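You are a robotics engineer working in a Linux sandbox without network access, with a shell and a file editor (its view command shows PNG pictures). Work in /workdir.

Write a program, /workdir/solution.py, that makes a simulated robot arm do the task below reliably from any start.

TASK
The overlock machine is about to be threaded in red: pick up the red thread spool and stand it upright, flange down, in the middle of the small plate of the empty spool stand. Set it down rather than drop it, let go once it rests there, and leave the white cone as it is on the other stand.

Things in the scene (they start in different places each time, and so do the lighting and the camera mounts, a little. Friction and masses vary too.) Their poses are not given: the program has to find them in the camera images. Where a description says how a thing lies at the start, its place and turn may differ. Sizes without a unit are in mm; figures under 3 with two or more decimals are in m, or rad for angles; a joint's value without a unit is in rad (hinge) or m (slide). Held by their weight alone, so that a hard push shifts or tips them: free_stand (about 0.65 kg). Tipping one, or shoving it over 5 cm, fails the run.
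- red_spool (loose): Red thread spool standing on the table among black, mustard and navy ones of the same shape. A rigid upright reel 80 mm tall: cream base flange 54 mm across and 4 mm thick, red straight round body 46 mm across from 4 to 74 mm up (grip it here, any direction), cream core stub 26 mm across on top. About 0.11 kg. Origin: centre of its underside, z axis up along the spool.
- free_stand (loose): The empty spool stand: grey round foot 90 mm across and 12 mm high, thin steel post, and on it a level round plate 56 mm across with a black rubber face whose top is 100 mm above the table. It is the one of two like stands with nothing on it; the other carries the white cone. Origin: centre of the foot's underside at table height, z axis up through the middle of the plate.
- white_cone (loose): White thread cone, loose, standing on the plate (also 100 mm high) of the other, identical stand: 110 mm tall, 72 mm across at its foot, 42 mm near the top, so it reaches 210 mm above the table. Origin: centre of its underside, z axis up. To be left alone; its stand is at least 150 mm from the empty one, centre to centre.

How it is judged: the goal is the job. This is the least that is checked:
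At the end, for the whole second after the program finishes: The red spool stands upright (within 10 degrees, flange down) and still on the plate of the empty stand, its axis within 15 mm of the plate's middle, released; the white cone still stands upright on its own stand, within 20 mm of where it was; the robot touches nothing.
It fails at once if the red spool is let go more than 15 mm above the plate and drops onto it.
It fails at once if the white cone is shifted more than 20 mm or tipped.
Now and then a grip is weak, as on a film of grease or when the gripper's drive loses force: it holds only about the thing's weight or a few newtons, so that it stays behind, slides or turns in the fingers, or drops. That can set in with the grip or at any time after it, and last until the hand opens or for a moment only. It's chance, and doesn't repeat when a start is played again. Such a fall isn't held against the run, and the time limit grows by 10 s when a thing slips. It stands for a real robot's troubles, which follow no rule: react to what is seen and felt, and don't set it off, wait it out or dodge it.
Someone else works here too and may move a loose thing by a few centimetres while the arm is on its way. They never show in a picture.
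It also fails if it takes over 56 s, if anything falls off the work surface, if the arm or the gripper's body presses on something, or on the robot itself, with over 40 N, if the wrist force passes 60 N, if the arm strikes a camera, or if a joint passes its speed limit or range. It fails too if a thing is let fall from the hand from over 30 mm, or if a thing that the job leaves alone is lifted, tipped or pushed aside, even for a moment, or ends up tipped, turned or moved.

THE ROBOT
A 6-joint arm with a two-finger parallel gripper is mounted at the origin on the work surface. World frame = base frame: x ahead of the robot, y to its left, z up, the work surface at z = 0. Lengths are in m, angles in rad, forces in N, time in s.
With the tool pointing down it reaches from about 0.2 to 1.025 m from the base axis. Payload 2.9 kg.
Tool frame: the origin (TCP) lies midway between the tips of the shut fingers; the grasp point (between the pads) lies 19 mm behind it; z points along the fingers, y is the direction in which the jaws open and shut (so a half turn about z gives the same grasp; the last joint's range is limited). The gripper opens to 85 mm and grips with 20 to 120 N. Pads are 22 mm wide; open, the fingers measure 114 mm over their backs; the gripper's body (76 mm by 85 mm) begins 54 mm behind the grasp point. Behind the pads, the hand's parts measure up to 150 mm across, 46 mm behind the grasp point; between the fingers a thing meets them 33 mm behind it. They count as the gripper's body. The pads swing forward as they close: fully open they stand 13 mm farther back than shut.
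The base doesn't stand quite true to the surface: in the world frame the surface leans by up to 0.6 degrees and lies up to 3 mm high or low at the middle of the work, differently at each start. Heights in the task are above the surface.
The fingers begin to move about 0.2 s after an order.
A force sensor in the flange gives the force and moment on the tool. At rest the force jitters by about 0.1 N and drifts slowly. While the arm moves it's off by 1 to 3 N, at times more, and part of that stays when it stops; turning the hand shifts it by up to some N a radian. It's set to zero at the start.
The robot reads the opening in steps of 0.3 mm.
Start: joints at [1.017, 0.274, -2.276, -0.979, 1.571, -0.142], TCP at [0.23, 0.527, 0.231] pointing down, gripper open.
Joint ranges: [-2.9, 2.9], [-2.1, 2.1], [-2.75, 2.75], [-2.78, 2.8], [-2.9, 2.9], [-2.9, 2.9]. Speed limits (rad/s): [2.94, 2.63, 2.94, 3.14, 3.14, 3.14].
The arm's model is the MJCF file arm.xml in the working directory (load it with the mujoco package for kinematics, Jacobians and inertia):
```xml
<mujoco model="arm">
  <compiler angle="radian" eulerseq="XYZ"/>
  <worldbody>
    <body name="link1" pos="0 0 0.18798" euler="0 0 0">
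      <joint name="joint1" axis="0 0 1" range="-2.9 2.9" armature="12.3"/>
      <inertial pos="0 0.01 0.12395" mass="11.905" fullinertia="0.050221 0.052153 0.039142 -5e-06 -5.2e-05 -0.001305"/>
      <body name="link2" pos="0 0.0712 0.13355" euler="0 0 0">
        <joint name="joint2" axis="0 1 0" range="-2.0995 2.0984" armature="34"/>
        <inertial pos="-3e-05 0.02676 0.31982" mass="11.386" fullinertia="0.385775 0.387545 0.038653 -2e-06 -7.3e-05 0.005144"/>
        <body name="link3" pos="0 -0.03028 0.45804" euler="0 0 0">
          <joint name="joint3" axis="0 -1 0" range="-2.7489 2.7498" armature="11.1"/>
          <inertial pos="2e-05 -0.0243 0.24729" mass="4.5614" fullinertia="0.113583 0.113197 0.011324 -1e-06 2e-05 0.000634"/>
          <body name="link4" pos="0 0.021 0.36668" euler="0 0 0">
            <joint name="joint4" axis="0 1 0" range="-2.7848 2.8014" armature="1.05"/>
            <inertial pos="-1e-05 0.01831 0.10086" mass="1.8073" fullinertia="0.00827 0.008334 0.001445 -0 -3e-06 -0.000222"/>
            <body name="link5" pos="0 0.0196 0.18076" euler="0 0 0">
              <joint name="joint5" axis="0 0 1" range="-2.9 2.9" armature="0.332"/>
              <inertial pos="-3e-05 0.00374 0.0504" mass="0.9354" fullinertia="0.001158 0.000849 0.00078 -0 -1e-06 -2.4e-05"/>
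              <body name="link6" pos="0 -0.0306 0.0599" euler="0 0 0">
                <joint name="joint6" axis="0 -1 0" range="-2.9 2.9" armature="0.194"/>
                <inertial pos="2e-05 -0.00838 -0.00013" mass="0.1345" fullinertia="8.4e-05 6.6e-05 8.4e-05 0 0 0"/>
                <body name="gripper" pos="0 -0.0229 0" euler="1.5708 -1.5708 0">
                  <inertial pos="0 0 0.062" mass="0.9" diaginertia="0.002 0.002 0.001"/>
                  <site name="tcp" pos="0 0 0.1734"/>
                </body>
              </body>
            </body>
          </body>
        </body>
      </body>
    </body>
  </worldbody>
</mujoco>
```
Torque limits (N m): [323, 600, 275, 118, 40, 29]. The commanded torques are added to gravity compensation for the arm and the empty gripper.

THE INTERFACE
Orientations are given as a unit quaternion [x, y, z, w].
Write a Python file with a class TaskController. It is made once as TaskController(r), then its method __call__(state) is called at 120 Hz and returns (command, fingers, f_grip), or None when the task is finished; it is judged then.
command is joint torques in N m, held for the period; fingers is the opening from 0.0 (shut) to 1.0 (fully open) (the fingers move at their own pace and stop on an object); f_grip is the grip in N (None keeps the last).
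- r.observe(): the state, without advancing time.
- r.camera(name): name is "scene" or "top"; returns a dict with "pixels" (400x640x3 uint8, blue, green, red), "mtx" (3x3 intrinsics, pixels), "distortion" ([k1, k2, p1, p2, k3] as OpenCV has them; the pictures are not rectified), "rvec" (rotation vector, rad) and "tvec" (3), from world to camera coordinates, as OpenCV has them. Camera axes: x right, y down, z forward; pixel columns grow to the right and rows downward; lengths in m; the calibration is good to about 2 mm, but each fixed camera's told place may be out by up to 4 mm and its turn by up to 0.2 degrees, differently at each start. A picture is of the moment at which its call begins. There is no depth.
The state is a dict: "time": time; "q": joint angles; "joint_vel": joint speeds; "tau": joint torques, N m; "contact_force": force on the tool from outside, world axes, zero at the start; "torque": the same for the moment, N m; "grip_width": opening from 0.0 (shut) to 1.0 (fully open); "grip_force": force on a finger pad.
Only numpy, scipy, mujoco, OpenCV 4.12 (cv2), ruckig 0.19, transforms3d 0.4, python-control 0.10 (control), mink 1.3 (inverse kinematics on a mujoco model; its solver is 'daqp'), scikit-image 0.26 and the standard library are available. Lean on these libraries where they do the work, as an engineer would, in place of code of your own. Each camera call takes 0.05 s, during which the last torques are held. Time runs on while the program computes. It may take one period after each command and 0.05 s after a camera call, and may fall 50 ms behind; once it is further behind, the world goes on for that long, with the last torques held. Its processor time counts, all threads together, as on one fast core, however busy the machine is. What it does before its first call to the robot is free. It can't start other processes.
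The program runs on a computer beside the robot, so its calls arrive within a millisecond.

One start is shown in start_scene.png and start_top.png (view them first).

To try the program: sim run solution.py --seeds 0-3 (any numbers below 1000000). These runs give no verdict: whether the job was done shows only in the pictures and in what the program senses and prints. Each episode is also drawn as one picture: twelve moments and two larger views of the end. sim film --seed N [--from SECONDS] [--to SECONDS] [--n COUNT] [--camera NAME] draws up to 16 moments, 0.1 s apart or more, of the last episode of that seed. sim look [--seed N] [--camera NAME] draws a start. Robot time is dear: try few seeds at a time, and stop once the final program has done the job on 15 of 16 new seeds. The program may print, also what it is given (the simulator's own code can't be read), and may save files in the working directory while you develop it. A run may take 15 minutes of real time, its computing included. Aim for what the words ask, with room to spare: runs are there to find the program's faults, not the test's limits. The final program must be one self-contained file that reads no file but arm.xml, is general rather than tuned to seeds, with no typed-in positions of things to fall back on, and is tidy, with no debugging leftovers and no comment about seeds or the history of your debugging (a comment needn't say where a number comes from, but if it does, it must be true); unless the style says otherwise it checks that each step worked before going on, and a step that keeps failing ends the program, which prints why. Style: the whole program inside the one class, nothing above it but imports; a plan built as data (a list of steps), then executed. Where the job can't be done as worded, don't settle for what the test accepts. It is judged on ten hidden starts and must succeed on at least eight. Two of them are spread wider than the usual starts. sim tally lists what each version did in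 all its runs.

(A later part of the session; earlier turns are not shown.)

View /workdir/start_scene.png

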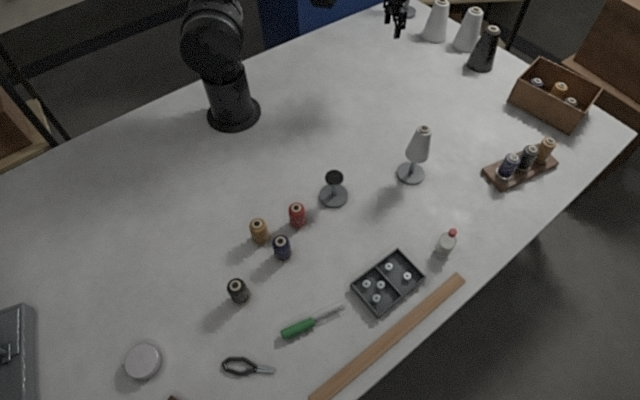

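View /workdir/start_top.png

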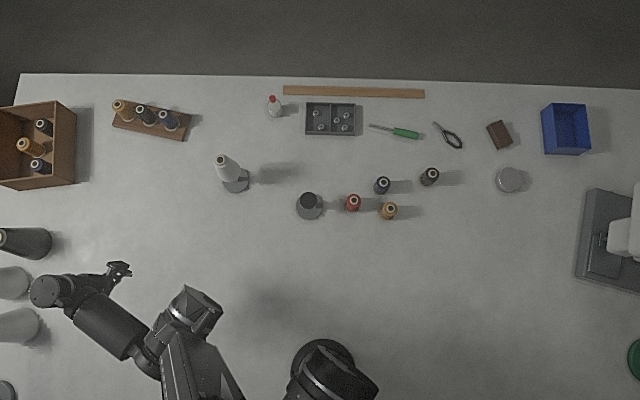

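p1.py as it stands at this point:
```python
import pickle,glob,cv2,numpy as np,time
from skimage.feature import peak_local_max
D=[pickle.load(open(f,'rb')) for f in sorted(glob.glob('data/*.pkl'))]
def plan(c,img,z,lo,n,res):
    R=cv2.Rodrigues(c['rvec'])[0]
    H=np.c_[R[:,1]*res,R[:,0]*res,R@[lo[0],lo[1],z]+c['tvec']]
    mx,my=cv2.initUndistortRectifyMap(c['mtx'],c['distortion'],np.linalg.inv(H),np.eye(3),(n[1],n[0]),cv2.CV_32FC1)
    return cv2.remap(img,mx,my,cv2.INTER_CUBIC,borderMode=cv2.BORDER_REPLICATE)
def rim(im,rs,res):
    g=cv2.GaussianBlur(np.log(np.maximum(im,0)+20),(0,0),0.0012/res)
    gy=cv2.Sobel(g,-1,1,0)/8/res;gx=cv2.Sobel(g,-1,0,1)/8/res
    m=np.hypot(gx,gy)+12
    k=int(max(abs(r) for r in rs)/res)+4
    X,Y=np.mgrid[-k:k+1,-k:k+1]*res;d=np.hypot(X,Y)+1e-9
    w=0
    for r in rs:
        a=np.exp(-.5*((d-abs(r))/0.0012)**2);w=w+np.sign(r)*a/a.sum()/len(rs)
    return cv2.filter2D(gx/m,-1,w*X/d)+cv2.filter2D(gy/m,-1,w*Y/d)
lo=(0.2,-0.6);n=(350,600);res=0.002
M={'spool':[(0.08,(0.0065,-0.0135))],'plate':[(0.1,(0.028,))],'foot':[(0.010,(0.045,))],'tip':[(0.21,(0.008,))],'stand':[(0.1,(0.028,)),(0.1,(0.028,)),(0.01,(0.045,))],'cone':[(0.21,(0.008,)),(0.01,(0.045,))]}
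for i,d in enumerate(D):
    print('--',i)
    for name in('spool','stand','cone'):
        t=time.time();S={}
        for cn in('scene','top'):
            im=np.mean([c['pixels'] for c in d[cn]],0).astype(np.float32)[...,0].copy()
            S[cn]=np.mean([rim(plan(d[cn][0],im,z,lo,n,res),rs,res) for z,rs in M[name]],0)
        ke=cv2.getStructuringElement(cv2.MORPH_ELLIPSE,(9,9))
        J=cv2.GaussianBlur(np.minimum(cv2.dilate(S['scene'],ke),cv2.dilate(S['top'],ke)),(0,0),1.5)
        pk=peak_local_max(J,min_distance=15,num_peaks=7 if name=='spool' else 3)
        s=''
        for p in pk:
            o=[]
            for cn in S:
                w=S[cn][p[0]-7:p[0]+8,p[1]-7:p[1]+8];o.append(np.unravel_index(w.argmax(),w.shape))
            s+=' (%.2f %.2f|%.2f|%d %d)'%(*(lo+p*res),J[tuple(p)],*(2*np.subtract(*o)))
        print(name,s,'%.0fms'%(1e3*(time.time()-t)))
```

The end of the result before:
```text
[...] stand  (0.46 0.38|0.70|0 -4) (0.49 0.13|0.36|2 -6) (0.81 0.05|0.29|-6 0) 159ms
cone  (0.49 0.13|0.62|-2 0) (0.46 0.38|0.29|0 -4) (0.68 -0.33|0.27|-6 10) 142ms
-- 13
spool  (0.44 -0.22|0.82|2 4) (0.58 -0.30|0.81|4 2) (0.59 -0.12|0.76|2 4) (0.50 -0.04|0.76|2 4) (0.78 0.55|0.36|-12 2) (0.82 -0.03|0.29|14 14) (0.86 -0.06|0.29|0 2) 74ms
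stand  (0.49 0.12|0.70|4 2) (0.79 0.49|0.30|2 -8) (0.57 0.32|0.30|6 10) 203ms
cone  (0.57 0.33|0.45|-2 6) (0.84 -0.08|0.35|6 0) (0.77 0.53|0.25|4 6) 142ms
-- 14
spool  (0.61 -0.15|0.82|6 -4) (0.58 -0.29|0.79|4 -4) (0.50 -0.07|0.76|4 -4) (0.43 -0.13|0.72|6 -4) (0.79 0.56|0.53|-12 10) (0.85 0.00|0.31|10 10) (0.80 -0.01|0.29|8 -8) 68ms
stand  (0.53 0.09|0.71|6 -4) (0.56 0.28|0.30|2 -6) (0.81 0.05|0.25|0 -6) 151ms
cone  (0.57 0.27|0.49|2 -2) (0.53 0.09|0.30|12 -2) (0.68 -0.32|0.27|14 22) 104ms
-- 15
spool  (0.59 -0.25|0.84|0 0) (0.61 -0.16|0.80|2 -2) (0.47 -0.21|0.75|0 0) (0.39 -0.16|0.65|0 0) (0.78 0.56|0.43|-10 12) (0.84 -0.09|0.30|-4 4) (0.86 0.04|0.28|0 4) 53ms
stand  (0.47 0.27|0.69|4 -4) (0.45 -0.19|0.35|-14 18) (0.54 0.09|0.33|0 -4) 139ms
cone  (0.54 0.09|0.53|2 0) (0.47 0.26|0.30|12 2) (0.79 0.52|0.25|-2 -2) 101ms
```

```bash
cd /workdir; mkdir -p log; cat > probe.py <<'E'
import pickle,time
import cv2, mink, mujoco, numpy as np, ruckig
from scipy.interpolate import CubicSpline
from scipy.spatial.transform import Rotation, Slerp
from skimage.feature import peak_local_max
def plan(c,img,z,lo,n,res):
    R=cv2.Rodrigues(c['rvec'])[0]
    H=np.c_[R[:,1]*res,R[:,0]*res,R@[lo[0],lo[1],z]+c['tvec']]
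    mx,my=cv2.initUndistortRectifyMap(c['mtx'],c['distortion'],np.linalg.inv(H),np.eye(3),(n[1],n[0]),cv2.CV_32FC1)
    return cv2.remap(img,mx,my,cv2.INTER_CUBIC,borderMode=cv2.BORDER_REPLICATE)
def rim(im,rs,res):
    g=cv2.GaussianBlur(np.log(np.maximum(im,0)+20),(0,0),0.0012/res)
    gy=cv2.Sobel(g,-1,1,0)/8/res;gx=cv2.Sobel(g,-1,0,1)/8/res
    m=np.hypot(gx,gy)+12
    k=int(max(abs(r) for r in rs)/res)+4
    X,Y=np.mgrid[-k:k+1,-k:k+1]*res;d=np.hypot(X,Y)+1e-9
    w=0
    for r in rs:
        a=np.exp(-.5*((d-abs(r))/0.0012)**2);w=w+np.sign(r)*a/a.sum()/len(rs)
    return cv2.filter2D(gx/m,-1,w*X/d)+cv2.filter2D(gy/m,-1,w*Y/d)
class TaskController:
    def __init__(s,r):
        s.r=r; s.m=mujoco.MjModel.from_xml_path('arm.xml'); s.d=mujoco.MjData(s.m)
        s.cfg=mink.Configuration(s.m); s.task=mink.FrameTask('tcp','site',1.,0.3,lm_damping=0.01)
        s.g=s.run(); s.ref=None; s.I=np.zeros(6); s.f=1.; s.log=[]; s.pics=[]; s.tag=''
    def fk(s,q):
        s.d.qpos[:]=q; mujoco.mj_kinematics(s.m,s.d); return s.d.site_xpos[0].copy(), s.d.site_xmat[0].reshape(3,3).copy()
    def ik(s,p,R,q):
        s.cfg.update(q); s.task.set_target(mink.SE3.from_rotation_and_translation(mink.SO3.from_matrix(R),p))
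        for i in range(30):
            if np.linalg.norm(s.task.compute_error(s.cfg))<1e-4: break
            s.cfg.integrate_inplace(mink.solve_ik(s.cfg,[s.task],1.,'daqp',1e-6),1.)
        return s.cfg.q.copy()
    def __call__(s,st):
        s.st=st
        if s.ref is None: s.ref=(st['q'].copy(),np.zeros(6),np.zeros(6))
        try: next(s.g)
        except StopIteration:
            pickle.dump((s.log,s.pics),open(f'log/probe{time.time_ns()}.pkl','wb')); return None
        st=s.r.observe()
        q,v,a=s.ref; d=s.d
        e=q-st['q']; ev=v-st['joint_vel']
        d.qpos[:]=st['q']; d.qvel[:]=v; mujoco.mj_forward(s.m,d)
        M=np.zeros((6,6)); mujoco.mj_fullM(s.m,d,M) if False else None
        w=np.array([25,25,25,30,30,30.])
        s.I=np.clip(s.I+e*w*w*5/120,-8,8)
        d.qacc[:]=a+w*w*e+1.6*w*ev+s.I
        tau=np.zeros(6); mujoco.mj_mulM(s.m,d,tau,d.qacc)
        s.log.append((s.tag,st,q,v,tau,s.fk(st['q'])[0],s.fk(q)[0]))
        return tau,s.f,40.
    def wait(s,T):
        t=s.st['time']; yield
        while s.st['time']<t+T: yield
    def move(s,p,R,vm=0.4,am=1.,stop=None):
        p0,R0=s.fk(s.ref[0]); sl=Slerp([0,1],Rotation.from_matrix([R0,R])); L=max(np.linalg.norm(p-p0),0.25*Rotation.from_matrix(R0.T@R).magnitude())
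        u=np.linspace(0,1,3+int(L/0.04)); Q=[s.ref[0]]; t0=time.process_time()
        for x in u[1:]:
            Q.append(s.ik(p0+x*(p-p0),sl(x).as_matrix(),Q[-1])); yield
        sp=CubicSpline(u*L,Q)
        i=ruckig.InputParameter(1); i.current_position=[0.];i.target_position=[L];i.max_velocity=[vm];i.max_acceleration=[am];i.max_jerk=[am*6]
        tr=ruckig.Trajectory(1); ruckig.Ruckig(1).calculate(i,tr); t0=s.st['time']; F0=s.st['contact_force']
        while True:
            t=min(s.st['time']-t0,tr.duration); (x,),(v,),(a,)=tr.at_time(t)
            s.ref=(sp(x),sp(x,1)*v,sp(x,1)*a+sp(x,2)*v*v)
            if stop and s.st['contact_force'][2]-F0[2]>stop: print('contact',s.fk(s.st['q'])[0]); break
            if t>=tr.duration: break
            yield
        s.ref=(s.ref[0],np.zeros(6),np.zeros(6))
    def look(s,tag):
        s.tag='look'; yield from s.wait(0.2); o={'tag':tag,'st':s.st,'tcp':s.fk(s.st['q'])}
        for n in('scene','top'):
            o[n]=s.r.camera(n); yield from s.wait(0.12)
        s.pics.append(o); s.tag=tag; return o
    def run(s):
        o=yield from s.look('start'); lo=np.array((0.3,-0.45));n=(220,480);res=0.002; P={}
        for name,M in {'spool':[(0.08,(0.0065,-0.0135))],'stand':[(0.1,(0.028,)),(0.01,(0.045,))]}.items():
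            S={}
            for cn in('scene','top'):
                im=o[cn]['pixels'][...,0].astype(np.float32)
                S[cn]=np.mean([rim(plan(o[cn],im,z,lo,n,res),rs,res) for z,rs in M],0); yield from s.wait(0.1)
            ke=cv2.getStructuringElement(cv2.MORPH_ELLIPSE,(9,9))
            J=cv2.GaussianBlur(np.minimum(cv2.dilate(S['scene'],ke),cv2.dilate(S['top'],ke)),(0,0),1.5)
            pk=peak_local_max(J,min_distance=15,num_peaks=4 if name=='spool' else 1); P[name]=[]
            for p in pk:
                P[name].append(lo+res*(p-7+np.mean([np.unravel_index(S[c][p[0]-7:p[0]+8,p[1]-7:p[1]+8].argmax(),(15,15)) for c in S],0)))
        def red(p):
            b,g,r=plan(o['scene'],o['scene']['pixels'],0.05,p-0.02,(20,20),0.002).reshape(-1,3).mean(0); return (r-2*g+b)/(r+g+b)
        sp=max(P['spool'],key=red); pl=P['stand'][0]; print(P,sp)
        oth=[p-sp for p in P['spool'] if p is not sp]
        ys=np.radians(np.arange(0,180,10))
        y=max(ys,key=lambda y:min(0.06,min(np.linalg.norm(x-k*0.06*np.array([np.cos(y),np.sin(y)])) for x in oth for k in(1,-1)))-0.003*abs(y-1.0))
        R=Rotation.from_euler('xz',[np.pi,y+np.pi/2]).as_matrix()
        R0=s.fk(s.st['q'])[1]; R2=R@np.diag([-1,-1,1.])
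        if np.trace(R0.T@R2)>np.trace(R0.T@R): R=R2
        print(y,R0,R)
        yield from s.move(s.fk(s.st['q'])[0]+[0,0,0.05],R0)
        yield from s.move(np.r_[sp,0.28],R)
        yield from s.move(np.r_[sp,0.10],R); yield from s.look('hover')
        yield from s.move(np.r_[sp,0.036],R,0.08,0.5,12); yield from s.look('around')
        s.f=0.; yield from s.wait(1.2); yield from s.look('gripped')
        yield from s.move(np.r_[sp,0.056],R,0.08,0.5); yield from s.look('lift')
        yield from s.move(np.r_[sp,0.29],R)
        yield from s.move(np.r_[pl,0.29],R)
        yield from s.move(np.r_[pl,0.18],R); yield from s.look('above')
        yield from s.move(np.r_[pl,0.125],R,0.02,0.2,4); yield from s.look('down')
        s.f=1.; yield from s.wait(1.0)
        yield from s.move(np.r_[pl,0.29],R)
        yield from s.move(np.r_[0.25,0.5,0.29],R); yield from s.look('end')
E
sim run probe.py --seeds 0-1
```

```text
seed 0: stopped at 7.42 s: the force at the wrist passed 60 N (7.42 s)
  peaks (forces smoothed over 0.04 s; joint_speed as a share of its limit): {'wrist_N': 61.52, 'joint_speed': 0.56}
  printed:
    {'spool': [array([ 0.621, -0.236]), array([ 0.477, -0.28 ]), array([ 0.416, -0.102]), array([ 0.563, -0.158])], 'stand': [array([0.46, 0.07])]} [ 0.477 -0.28 ]
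    1.0471975511965976 [[ 4.00261865e-01  9.16400572e-01 -6.57248279e-04]
     [ 9.16400007e-01 -4.00262360e-01 -1.03490679e-03]
     [-1.21146093e-03 -1.88068604e-04 -9.99999248e-01]] [[-8.66025404e-01  5.00000000e-01  6.12323400e-17]
     [ 5.00000000e-01  8.66025404e-01  1.06057524e-16]
     [ 0.00000000e+00  1.22464680e-16 -1.00000000e+00]]
    contact [ 0.49885932 -0.24234065  0.06251616]
seed 1: ran (22.41 s, 0.06 s of it while the program computed)
  peaks (forces smoothed over 0.04 s; joint_speed as a share of its limit): {'wrist_N': 9.37, 'joint_speed': 0.56}
  printed:
    {'spool': [array([ 0.481, -0.262]), array([ 0.589, -0.145]), array([ 0.629, -0.302]), array([ 0.557, -0.062])], 'stand': [array([0.639, 0.327])]} [ 0.557 -0.062]
    1.0471975511965976 [[ 4.00247688e-01  9.16406768e-01 -6.50395498e-04]
     [ 9.16406202e-01 -4.00248175e-01 -1.03494173e-03]
     [-1.20874722e-03 -1.81793434e-04 -9.99999253e-01]] [[-8.66025404e-01  5.00000000e-01  6.12323400e-17]
     [ 5.00000000e-01  8.66025404e-01  1.06057524e-16]
     [ 0.00000000e+00  1.22464680e-16 -1.00000000e+00]]
    contact [0.6390481  0.32693531 0.13526795]
seed 0 drawn, picture: /workdir/pics/film_18_0.png
seed 1 drawn, picture: /workdir/pics/film_18_1.png
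2 run
```

View /workdir/pics/film_18_0.png

```bash
cd /workdir; sim film --seed 0 --from 5.5 --to 7.4 --n 12; cat > v3.py <<'E'
import pickle,glob,cv2,numpy as np,sys
L,P=pickle.load(open(sorted(glob.glob('log/probe*.pkl'))[-1],'rb'))
rows=[]
for cn in('scene','top'):
  ims=[]
  for o in P[1:]:
    c=o[cn];p=o['tcp'][0] if o['tag']!='end' else P[-2]['tcp'][0]
    u,v=cv2.projectPoints(p[None],c['rvec'],c['tvec'],c['mtx'],c['distortion'])[0].ravel().astype(int)
    ims.append(cv2.resize(np.clip(c['pixels'][v-45:v+45,u-35:u+35]*1.4,0,255).astype(np.uint8),None,fx=6,fy=6,interpolation=cv2.INTER_CUBIC))
  ims.append(ims[0]*0); rows+=[np.hstack(ims[:4]),np.hstack(ims[4:])]
cv2.imwrite('pics/z.png',np.vstack(rows[:3]))
for l in L[::20]:
    s=l[1];print('%5.2f %-8s'%(s['time'],l[0]),np.round(l[5],3),np.round(1e3*(l[5]-l[6]),1),np.round(s['contact_force'],1),'%.3f %.1f'%(s['grip_width'],s['grip_force']))
E
python v3.py
```

View /workdir/pics/z.png

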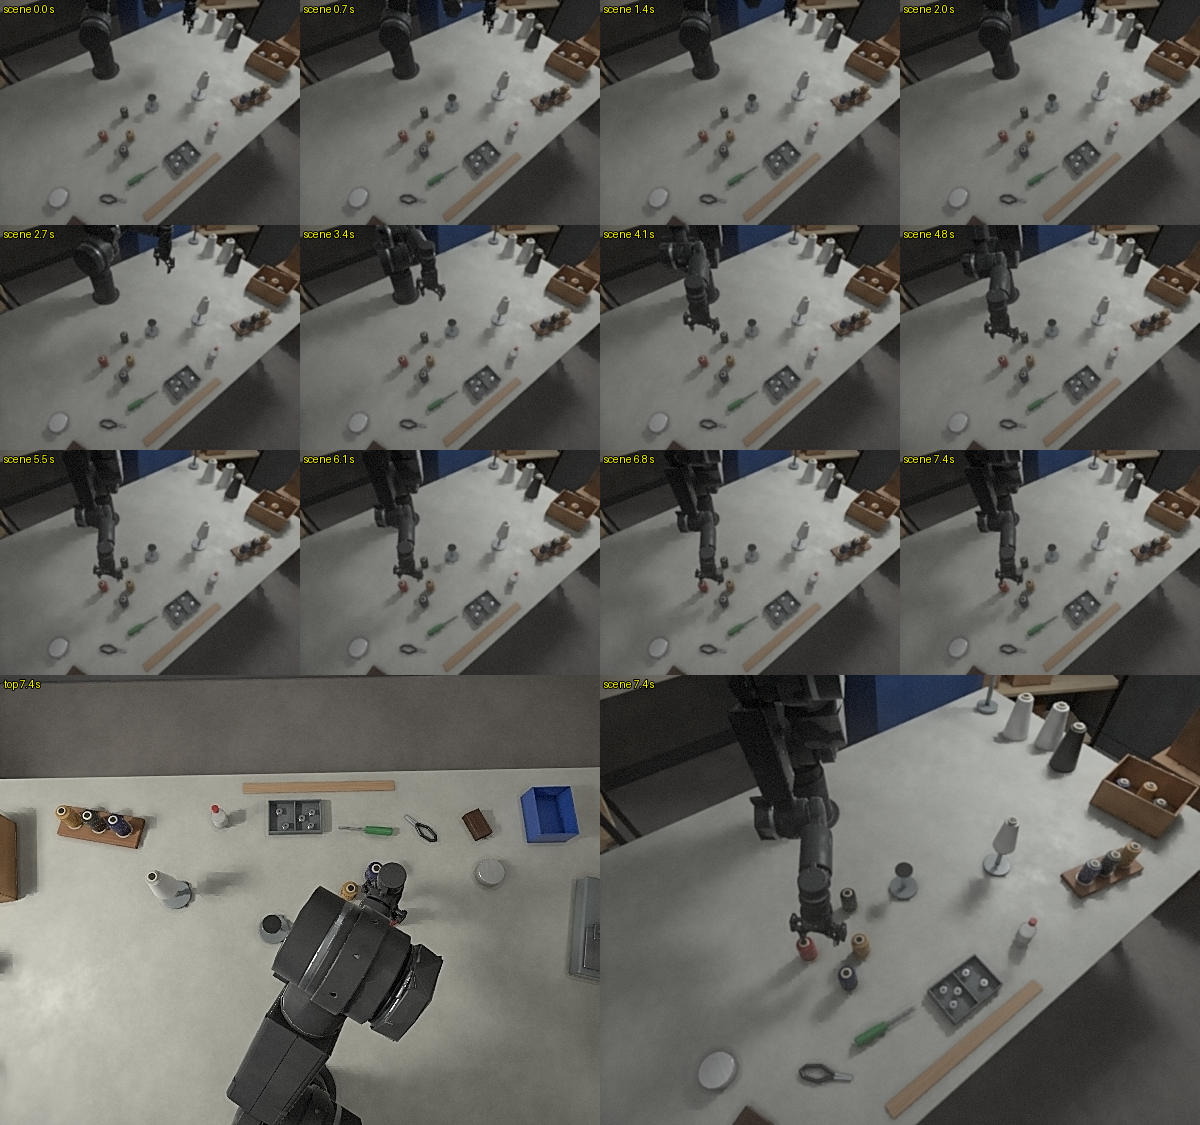

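```text
picture: /workdir/pics/part_0_0.png
 0.00 look     [0.23  0.527 0.231] [0. 0. 0.] [0. 0. 0.] 1.001 0.0
 0.17 look     [0.23  0.527 0.231] [-0. -0. -0.] [-0.   0.2 -0.1] 1.001 0.0
 0.43 look     [0.23  0.527 0.231] [-0. -0. -0.] [-0.1  0.1 -0.2] 1.001 0.0
 0.60 start    [0.23  0.527 0.231] [-0.  0.  0.] [ 0.  -0.1  0.1] 1.001 0.0
 0.77 start    [0.23  0.527 0.231] [-0.  0.  0.] [0.1 0.1 0.1] 1.001 0.0
 0.93 start    [0.23  0.527 0.231] [-0.   0.  -0.2] [-0.1  0.3  0. ] 1.001 0.0
 1.10 start    [0.23  0.527 0.241] [ 0.1  0.1 -0.5] [-0.3  0.  -1.2] 1.001 0.0
 1.27 start    [0.23  0.527 0.266] [ 0.1  0.1 -0.2] [0.2 0.3 0.5] 1.001 0.0
 1.43 start    [0.23  0.527 0.28 ] [-0.  -0.1 -0. ] [ 0.7  0.5 -0.1] 1.001 0.0
 1.60 start    [0.23  0.527 0.281] [-0.  -0.1  0.1] [ 0.   0.1 -0.3] 1.001 0.0
 1.77 start    [0.23  0.527 0.281] [-0.3  0.6  0.4] [-0.5  0.6 -0.6] 1.001 0.0
 1.93 start    [0.237 0.513 0.281] [-0.5  0.6  0.1] [ 0.5  1.9 -0.3] 1.001 0.0
 2.10 start    [0.258 0.474 0.28 ] [-0.8 -0.3 -0.8] [ 0.1  1.9 -0. ] 1.001 0.0
 2.27 start    [0.289 0.419 0.28 ] [-0.4  0.1 -0.3] [1.7 1.3 0.6] 1.001 0.0
 2.43 start    [0.322 0.361 0.28 ] [-0.3  0.1 -0.1] [ 0.8  1.2 -0.2] 1.001 0.0
 2.60 start    [0.355 0.303 0.281] [0.2 0.4 0.4] [1.3 3.4 0.2] 1.001 0.0
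 2.77 start    [0.388 0.244 0.281] [0.6 0.4 0.9] [1.2 3.6 0.7] 1.001 0.0
 2.93 start    [0.419 0.186 0.281] [-0.9 -0.1  0.5] [1.2 4.2 1.1] 1.001 0.0
 3.10 start    [0.45  0.127 0.28 ] [-1.3 -0.1 -0.4] [ 1.9  4.8 -0.2] 1.001 0.0
 3.27 start    [0.483 0.069 0.279] [-1.2  0.  -0.9] [ 1.8  6.  -0.6] 1.001 0.0
 3.43 start    [0.516 0.011 0.28 ] [-0.5 -0.  -0.4] [2.6 5.7 0.6] 1.001 0.0
 3.60 start    [ 0.543 -0.036  0.281] [ 1.2 -0.4  1.3] [ 2.2  5.8 -1.1] 1.001 0.0
 3.77 start    [ 0.556 -0.059  0.281] [ 0.9 -0.5  0.8] [ 1.8  7.2 -0.7] 1.001 0.0
 3.93 start    [ 0.557 -0.062  0.28 ] [ 0.3 -0.3  0.2] [1.1 7.6 0.2] 1.001 0.0
 4.10 start    [ 0.557 -0.062  0.278] [ 0.1 -0.3  0. ] [1.6 7.5 1. ] 1.001 0.0
 4.27 start    [ 0.557 -0.062  0.259] [-0.2 -0.2 -0.2] [1.9 7.  1.4] 1.001 0.0
 4.43 start    [ 0.557 -0.062  0.213] [-0.2 -0.2 -0.1] [1.7 7.  0.9] 1.001 0.0
 4.60 start    [ 0.557 -0.062  0.156] [-0.2 -0.2 -0. ] [2.3 6.7 0.4] 1.001 0.0
 4.77 start    [ 0.557 -0.062  0.115] [-0.3 -0.2 -0.2] [ 1.7  7.3 -0.6] 1.001 0.0
 4.93 start    [ 0.557 -0.062  0.1  ] [-0.1 -0.2 -0.2] [ 1.2  7.  -0.3] 1.001 0.0
 5.10 look     [ 0.557 -0.062  0.1  ] [-0.  -0.2 -0.2] [ 1.5  7.1 -0.1] 1.001 0.0
 5.32 look     [ 0.557 -0.062  0.1  ] [-0.  -0.2 -0.2] [1.6 6.8 0.5] 1.001 0.0
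 5.53 hover    [ 0.557 -0.062  0.1  ] [-0.  -0.2 -0.1] [1.6 6.8 0.5] 1.001 0.0
 5.70 hover    [ 0.557 -0.062  0.096] [-0.3 -0.1  0. ] [1.3 6.9 0.5] 1.001 0.0
 5.87 hover    [ 0.557 -0.062  0.083] [-0.5 -0.1 -0.1] [1.7 7.1 0.2] 1.001 0.0
 6.03 hover    [ 0.556 -0.062  0.069] [-1.4  0.2 -0.5] [1.5 6.6 0.9] 1.001 0.0
 6.20 hover    [ 0.556 -0.062  0.056] [-0.6  0.2 -0.2] [0.9 7.7 0.5] 1.001 0.0
 6.37 hover    [ 0.557 -0.062  0.043] [-0.1  0.1 -0.1] [ 1.3  6.9 -0.5] 1.001 0.0
 6.53 hover    [ 0.557 -0.062  0.036] [ 0.   0.1 -0. ] [ 1.8  7.2 -0.2] 1.001 0.0
 6.70 look     [ 0.557 -0.062  0.036] [ 0.   0.1 -0. ] [2.  7.2 0.2] 1.001 0.0
 6.92 look     [ 0.557 -0.062  0.036] [ 0.   0.1 -0. ] [1.8 7.3 0.1] 1.001 0.0
 7.13 around   [ 0.557 -0.062  0.036] [ 0.   0.1 -0. ] [2.  7.3 0.4] 1.001 0.0
 7.30 around   [ 0.557 -0.062  0.036] [ 0.   0.1 -0. ] [ 1.9  7.2 -0.2] 0.974 0.0
 7.47 around   [ 0.557 -0.062  0.036] [ 0.   0.1 -0. ] [2.  7.2 0.4] 0.704 0.0
 7.63 around   [ 0.557 -0.062  0.036] [0.2 0.  0.2] [0.2 8.1 9.2] 0.530 39.6
 7.80 around   [ 0.557 -0.062  0.036] [0.2 0.  0.2] [0.1 7.8 9.5] 0.530 39.6
 7.97 around   [ 0.557 -0.062  0.036] [0.2 0.  0.2] [0.4 7.8 9.3] 0.530 39.6
 8.13 around   [ 0.557 -0.062  0.036] [0.2 0.  0.2] [0.2 7.9 9.2] 0.530 39.6
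 8.30 look     [ 0.557 -0.062  0.036] [0.2 0.  0.2] [0.2 7.7 9.3] 0.530 39.6
 8.47 look     [ 0.557 -0.062  0.036] [0.2 0.  0.2] [0.3 7.7 9.3] 0.530 39.6
 8.73 gripped  [ 0.557 -0.062  0.036] [0.2 0.  0.2] [0.3 7.8 9.2] 0.530 39.6
 8.90 gripped  [ 0.558 -0.062  0.038] [ 0.9 -0.1 -0. ] [ 1.3  7.  -1.7] 0.530 41.0
 9.07 gripped  [ 0.559 -0.062  0.048] [ 1.5 -0.3  0.4] [ 1.7  7.1 -1.4] 0.530 40.9
 9.23 gripped  [ 0.557 -0.062  0.056] [ 0.4 -0.   0.1] [ 1.7  7.4 -0.9] 0.530 40.9
 9.40 look     [ 0.557 -0.062  0.056] [0.1 0.1 0.1] [ 1.5  7.4 -1.6] 0.530 40.9
 9.62 look     [ 0.557 -0.062  0.056] [0.  0.1 0. ] [ 1.6  7.5 -1.4] 0.530 40.9
 9.83 lift     [ 0.557 -0.062  0.056] [0.  0.1 0. ] [ 1.6  7.4 -1.5] 0.530 40.9
10.00 lift     [ 0.557 -0.062  0.059] [ 0.   0.1 -0.1] [ 1.8  7.3 -2.8] 0.530 41.0
10.17 lift     [ 0.557 -0.062  0.084] [ 0.1  0.  -0.1] [ 1.5  7.5 -1.8] 0.530 41.0
10.33 lift     [ 0.555 -0.061  0.135] [-1.7  0.5 -1.1] [ 2.   6.7 -2.8] 0.530 41.0
10.50 lift     [ 0.556 -0.062  0.202] [-0.7  0.3 -0.6] [ 2.4  7.1 -1.6] 0.530 41.0
10.67 lift     [ 0.557 -0.062  0.257] [-0.1  0.1  0.2] [ 1.1  7.2 -0.3] 0.530 41.0
10.83 lift     [ 0.557 -0.062  0.286] [-0.1  0.1  0.3] [ 1.3  7.7 -0.3] 0.530 41.0
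11.00 lift     [ 0.557 -0.062  0.29 ] [-0.1  0.1  0.2] [ 1.5  6.9 -1.9] 0.530 41.0
11.17 lift     [ 0.557 -0.062  0.29 ] [-0.2 -0.2  0.2] [ 1.9  7.  -1.7] 0.530 41.0
11.33 lift     [ 0.559 -0.051  0.291] [-0.3 -1.4  1.4] [ 1.   6.5 -0.7] 0.530 41.0
11.50 lift     [ 0.568 -0.013  0.291] [ 0.  -0.7  0.9] [ 1.   5.6 -1.4] 0.530 41.0
11.67 lift     [0.58  0.049 0.29 ] [-0.  -0.3  0.2] [ 0.6  5.8 -1.7] 0.530 41.0
11.83 lift     [0.594 0.114 0.29 ] [-0.1 -0.1  0. ] [ 1.6  6.5 -0. ] 0.530 41.0
12.00 lift     [0.608 0.179 0.29 ] [-0.1 -0.  -0. ] [ 2.5  5.8 -1.7] 0.530 41.0
12.17 lift     [0.621 0.244 0.29 ] [-0.1  0.1 -0. ] [ 1.4  8.2 -1.9] 0.530 41.0
12.33 lift     [0.633 0.297 0.29 ] [-0.1  0.2 -0. ] [ 2.4  7.4 -1.3] 0.530 41.0
12.50 lift     [0.638 0.323 0.29 ] [-0.1  0.3 -0. ] [ 1.4  8.2 -0.6] 0.530 41.0
12.67 lift     [0.639 0.327 0.29 ] [-0.   0.3 -0. ] [ 1.3  7.2 -0.9] 0.530 41.0
12.83 lift     [0.639 0.327 0.288] [-0.2  0.2  0.1] [2.3 7.  0.4] 0.530 41.0
13.00 lift     [0.639 0.327 0.265] [-0.5  0.1 -0.2] [1.4 6.2 0.6] 0.530 41.0
13.17 lift     [0.639 0.327 0.224] [-0.3  0.2 -0. ] [ 1.5  7.8 -0.4] 0.530 41.0
13.33 lift     [0.639 0.327 0.19 ] [-0.2  0.2 -0. ] [ 2.   7.2 -2.1] 0.530 41.0
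13.50 lift     [0.639 0.327 0.18 ] [-0.   0.3 -0.1] [ 1.5  7.4 -0.9] 0.530 41.0
13.67 look     [0.639 0.327 0.18 ] [-0.   0.2 -0.1] [ 1.9  7.4 -0.6] 0.530 41.0
13.93 look     [0.639 0.327 0.18 ] [-0.   0.3 -0.1] [ 1.7  7.5 -0.6] 0.530 41.0
14.10 above    [0.639 0.327 0.18 ] [-0.   0.3 -0. ] [ 1.4  7.6 -0.7] 0.530 41.0
14.27 above    [0.639 0.327 0.178] [-0.2  0.2  0. ] [ 1.6  7.2 -0.8] 0.530 41.0
14.43 above    [0.639 0.327 0.175] [-0.2  0.2 -0. ] [ 1.3  7.3 -1.4] 0.530 41.0
14.60 above    [0.639 0.327 0.171] [-0.1  0.2  0. ] [ 1.8  7.5 -1.1] 0.530 41.0
14.77 above    [0.639 0.327 0.168] [-0.1  0.2 -0. ] [ 1.6  7.2 -1. ] 0.530 41.0
14.93 above    [0.639 0.327 0.165] [-0.   0.1 -0. ] [ 1.   7.5 -0.8] 0.530 41.0
15.10 above    [0.639 0.327 0.161] [ 0.  -0.1  0. ] [ 1.4  6.3 -0.6] 0.530 41.0
15.27 above    [0.639 0.327 0.158] [ 0.  -0.1  0. ] [ 1.3  7.5 -1.1] 0.530 41.0
15.43 above    [0.639 0.327 0.155] [ 0.  -0.1  0. ] [ 1.7  6.9 -0.4] 0.530 41.0
15.60 above    [0.639 0.327 0.151] [ 0.  -0.1 -0. ] [ 1.3  6.7 -1.2] 0.530 41.0
15.77 above    [0.639 0.327 0.148] [ 0.  -0.1  0. ] [ 1.5  7.6 -1.4] 0.530 41.0
15.93 above    [0.639 0.327 0.145] [ 0.  -0.1 -0. ] [ 1.1  7.3 -0.8] 0.530 41.0
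16.10 above    [0.639 0.327 0.141] [ 0.  -0.1 -0. ] [ 1.4  6.7 -0.7] 0.530 41.0
16.27 above    [0.639 0.327 0.138] [ 0.  -0.1  0. ] [ 1.2  7.6 -1. ] 0.530 41.0
16.43 look     [0.639 0.327 0.135] [0.3 0.  0. ] [-1.9  5.1  9.1] 0.530 42.1
16.65 look     [0.639 0.327 0.135] [0.3 0.  0. ] [-0.9  5.6  5.4] 0.530 41.8
16.87 down     [0.639 0.327 0.135] [0.3 0.  0. ] [-0.8  5.4  5.4] 0.530 41.8
17.03 down     [0.639 0.327 0.135] [0.3 0.  0. ] [-0.8  5.4  5.4] 0.530 41.8
17.20 down     [0.639 0.327 0.135] [0.3 0.  0. ] [1.5 6.9 0.2] 0.768 0.0
17.37 down     [0.639 0.327 0.135] [0.3 0.  0. ] [1.6 6.9 0.2] 0.997 0.0
17.53 down     [0.639 0.327 0.135] [0.3 0.  0. ] [1.5 6.9 0.3] 1.001 0.0
17.70 down     [0.639 0.327 0.135] [0.3 0.  0. ] [1.5 7.1 0.3] 1.001 0.0
17.87 down     [0.639 0.327 0.135] [0.3 0.  0. ] [1.5 7.1 0.3] 1.001 0.0
18.03 down     [0.639 0.327 0.138] [-0.1 -0.1 -0.5] [ 1.6  7.5 -0.9] 1.001 0.0
18.20 down     [0.638 0.326 0.16 ] [-1.2 -0.6 -1.4] [ 2.1  6.9 -1.1] 1.001 0.0
18.37 down     [0.639 0.327 0.209] [-0.2 -0.2 -0.5] [ 2.1  6.9 -0.8] 1.001 0.0
18.53 down     [0.639 0.327 0.259] [-0.1 -0.1 -0.1] [1.2 6.9 1.7] 1.001 0.0
18.70 down     [0.639 0.327 0.286] [-0.1 -0.1  0.1] [1.7 7.1 0.9] 1.001 0.0
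18.87 down     [0.639 0.327 0.29 ] [-0.1 -0.1  0.1] [ 1.8  6.9 -0.4] 1.001 0.0
19.03 down     [0.639 0.327 0.29 ] [ 0.2 -0.3  0.2] [ 1.5  6.7 -0.8] 1.001 0.0
19.20 down     [0.628 0.331 0.29 ] [-0.  -0.6 -0.2] [ 2.4  6.3 -0.4] 1.001 0.0
19.37 down     [0.592 0.347 0.29 ] [-0.2 -0.4 -0.5] [ 2.9  6.  -0.2] 1.001 0.0
19.53 down     [0.536 0.373 0.29 ] [ 0.  -0.2 -0.2] [ 2.   6.2 -0.3] 1.001 0.0
19.70 down     [0.475 0.4   0.29 ] [ 0.1 -0.2 -0.1] [1.  6.  0.6] 1.001 0.0
19.87 down     [0.414 0.427 0.29 ] [ 0.  -0.2 -0. ] [ 2.1  6.8 -0. ] 1.001 0.0
20.03 down     [0.353 0.454 0.29 ] [-0.  -0.1 -0. ] [ 1.2  6.9 -0.1] 1.001 0.0
20.20 down     [0.296 0.479 0.29 ] [-0.1 -0.1 -0. ] [0.6 8.5 0.7] 1.001 0.0
20.37 down     [0.261 0.495 0.29 ] [-0.2 -0.  -0. ] [1.1 7.2 0.2] 1.001 0.0
20.53 down     [0.25 0.5  0.29] [-0.2  0.1 -0. ] [1.6 7.1 0.3] 1.001 0.0
20.70 look     [0.25 0.5  0.29] [-0.2  0.1 -0. ] [2.1 6.8 0.4] 1.001 0.0
20.92 look     [0.25 0.5  0.29] [-0.2  0.1 -0. ] [1.9 6.7 0.3] 1.001 0.0
```

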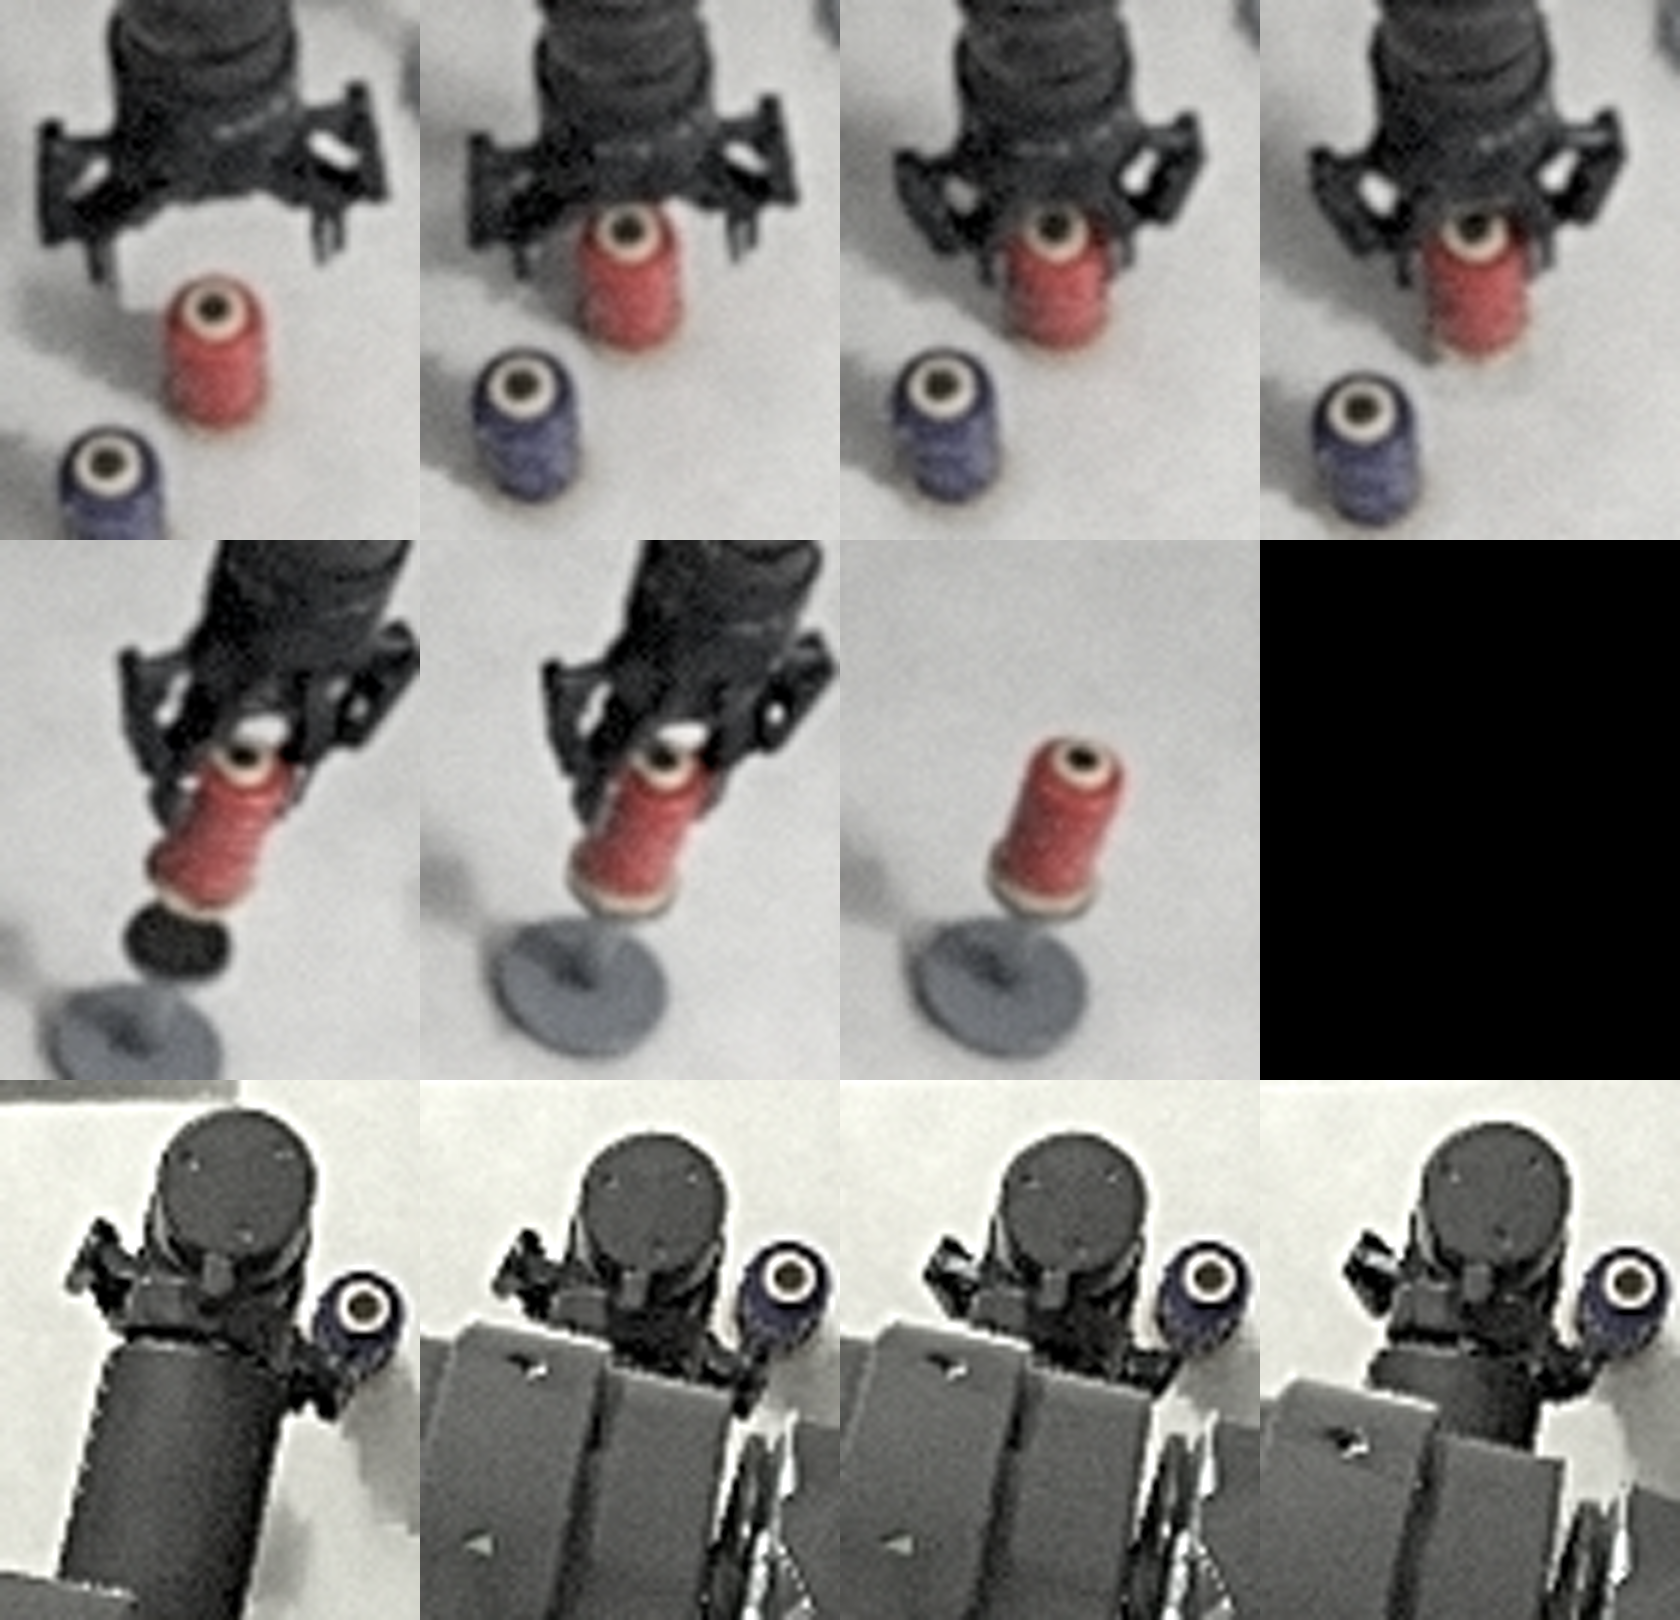

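```bash
cd /workdir; cat > p2.py <<'E'
exec(open('p1.py').read().split("for i,d in enumerate")[0])
rows=[];prof={}
for i,d in enumerate(D):
    out=[]
    for cn in('scene','top'):
        c=d[cn][0];I=np.mean([c['pixels'] for c in d[cn]],0).astype(np.float32)
        S=rim(plan(c,I[...,0].copy(),.08,lo,n,res),(0.0065,-0.0135),res)
        for p in peak_local_max(S[:250,:330],min_distance=15,num_peaks=4):
            P=plan(c,I[...,0].copy(),.08,lo+p*res-0.025,(101,101),0.0005)
            r=np.hypot(*np.mgrid[-50:51,-50:51])*.5
            prof.setdefault(cn,[]).append([P[abs(r-k)<.5].mean() for k in range(24)])
        b,g,r=cv2.split(cv2.GaussianBlur(c['pixels'].astype(np.float32),(0,0),.7))
        red=(r-g-np.maximum(g-b,0))/(r+g+b+30)
        out.append(np.clip(red/.4*255,0,255)[40:340,130:600])
    if i%3==0 and i<15: rows.append(np.hstack(out))
for k in prof: print(k,np.round(np.mean(prof[k],0)))
cv2.imwrite('pics/z.png',cv2.resize(np.vstack(rows).astype(np.uint8),None,fx=1.3,fy=1.3))
E
python p2.py
```

View /workdir/pics/z.png

```text
scene [ 28.  28.  28.  30.  34.  41.  52.  66.  81.  93. 101. 103.  99.  90.
  78.  67.  60.  57.  60.  65.  73.  80.  86.  90.]
top [ 20.  19.  16.  12.   8.   9.  18.  39.  68.  98. 119. 126. 117.  94.
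  67.  43.  27.  23.  27.  38.  51.  64.  76.  83.]
```

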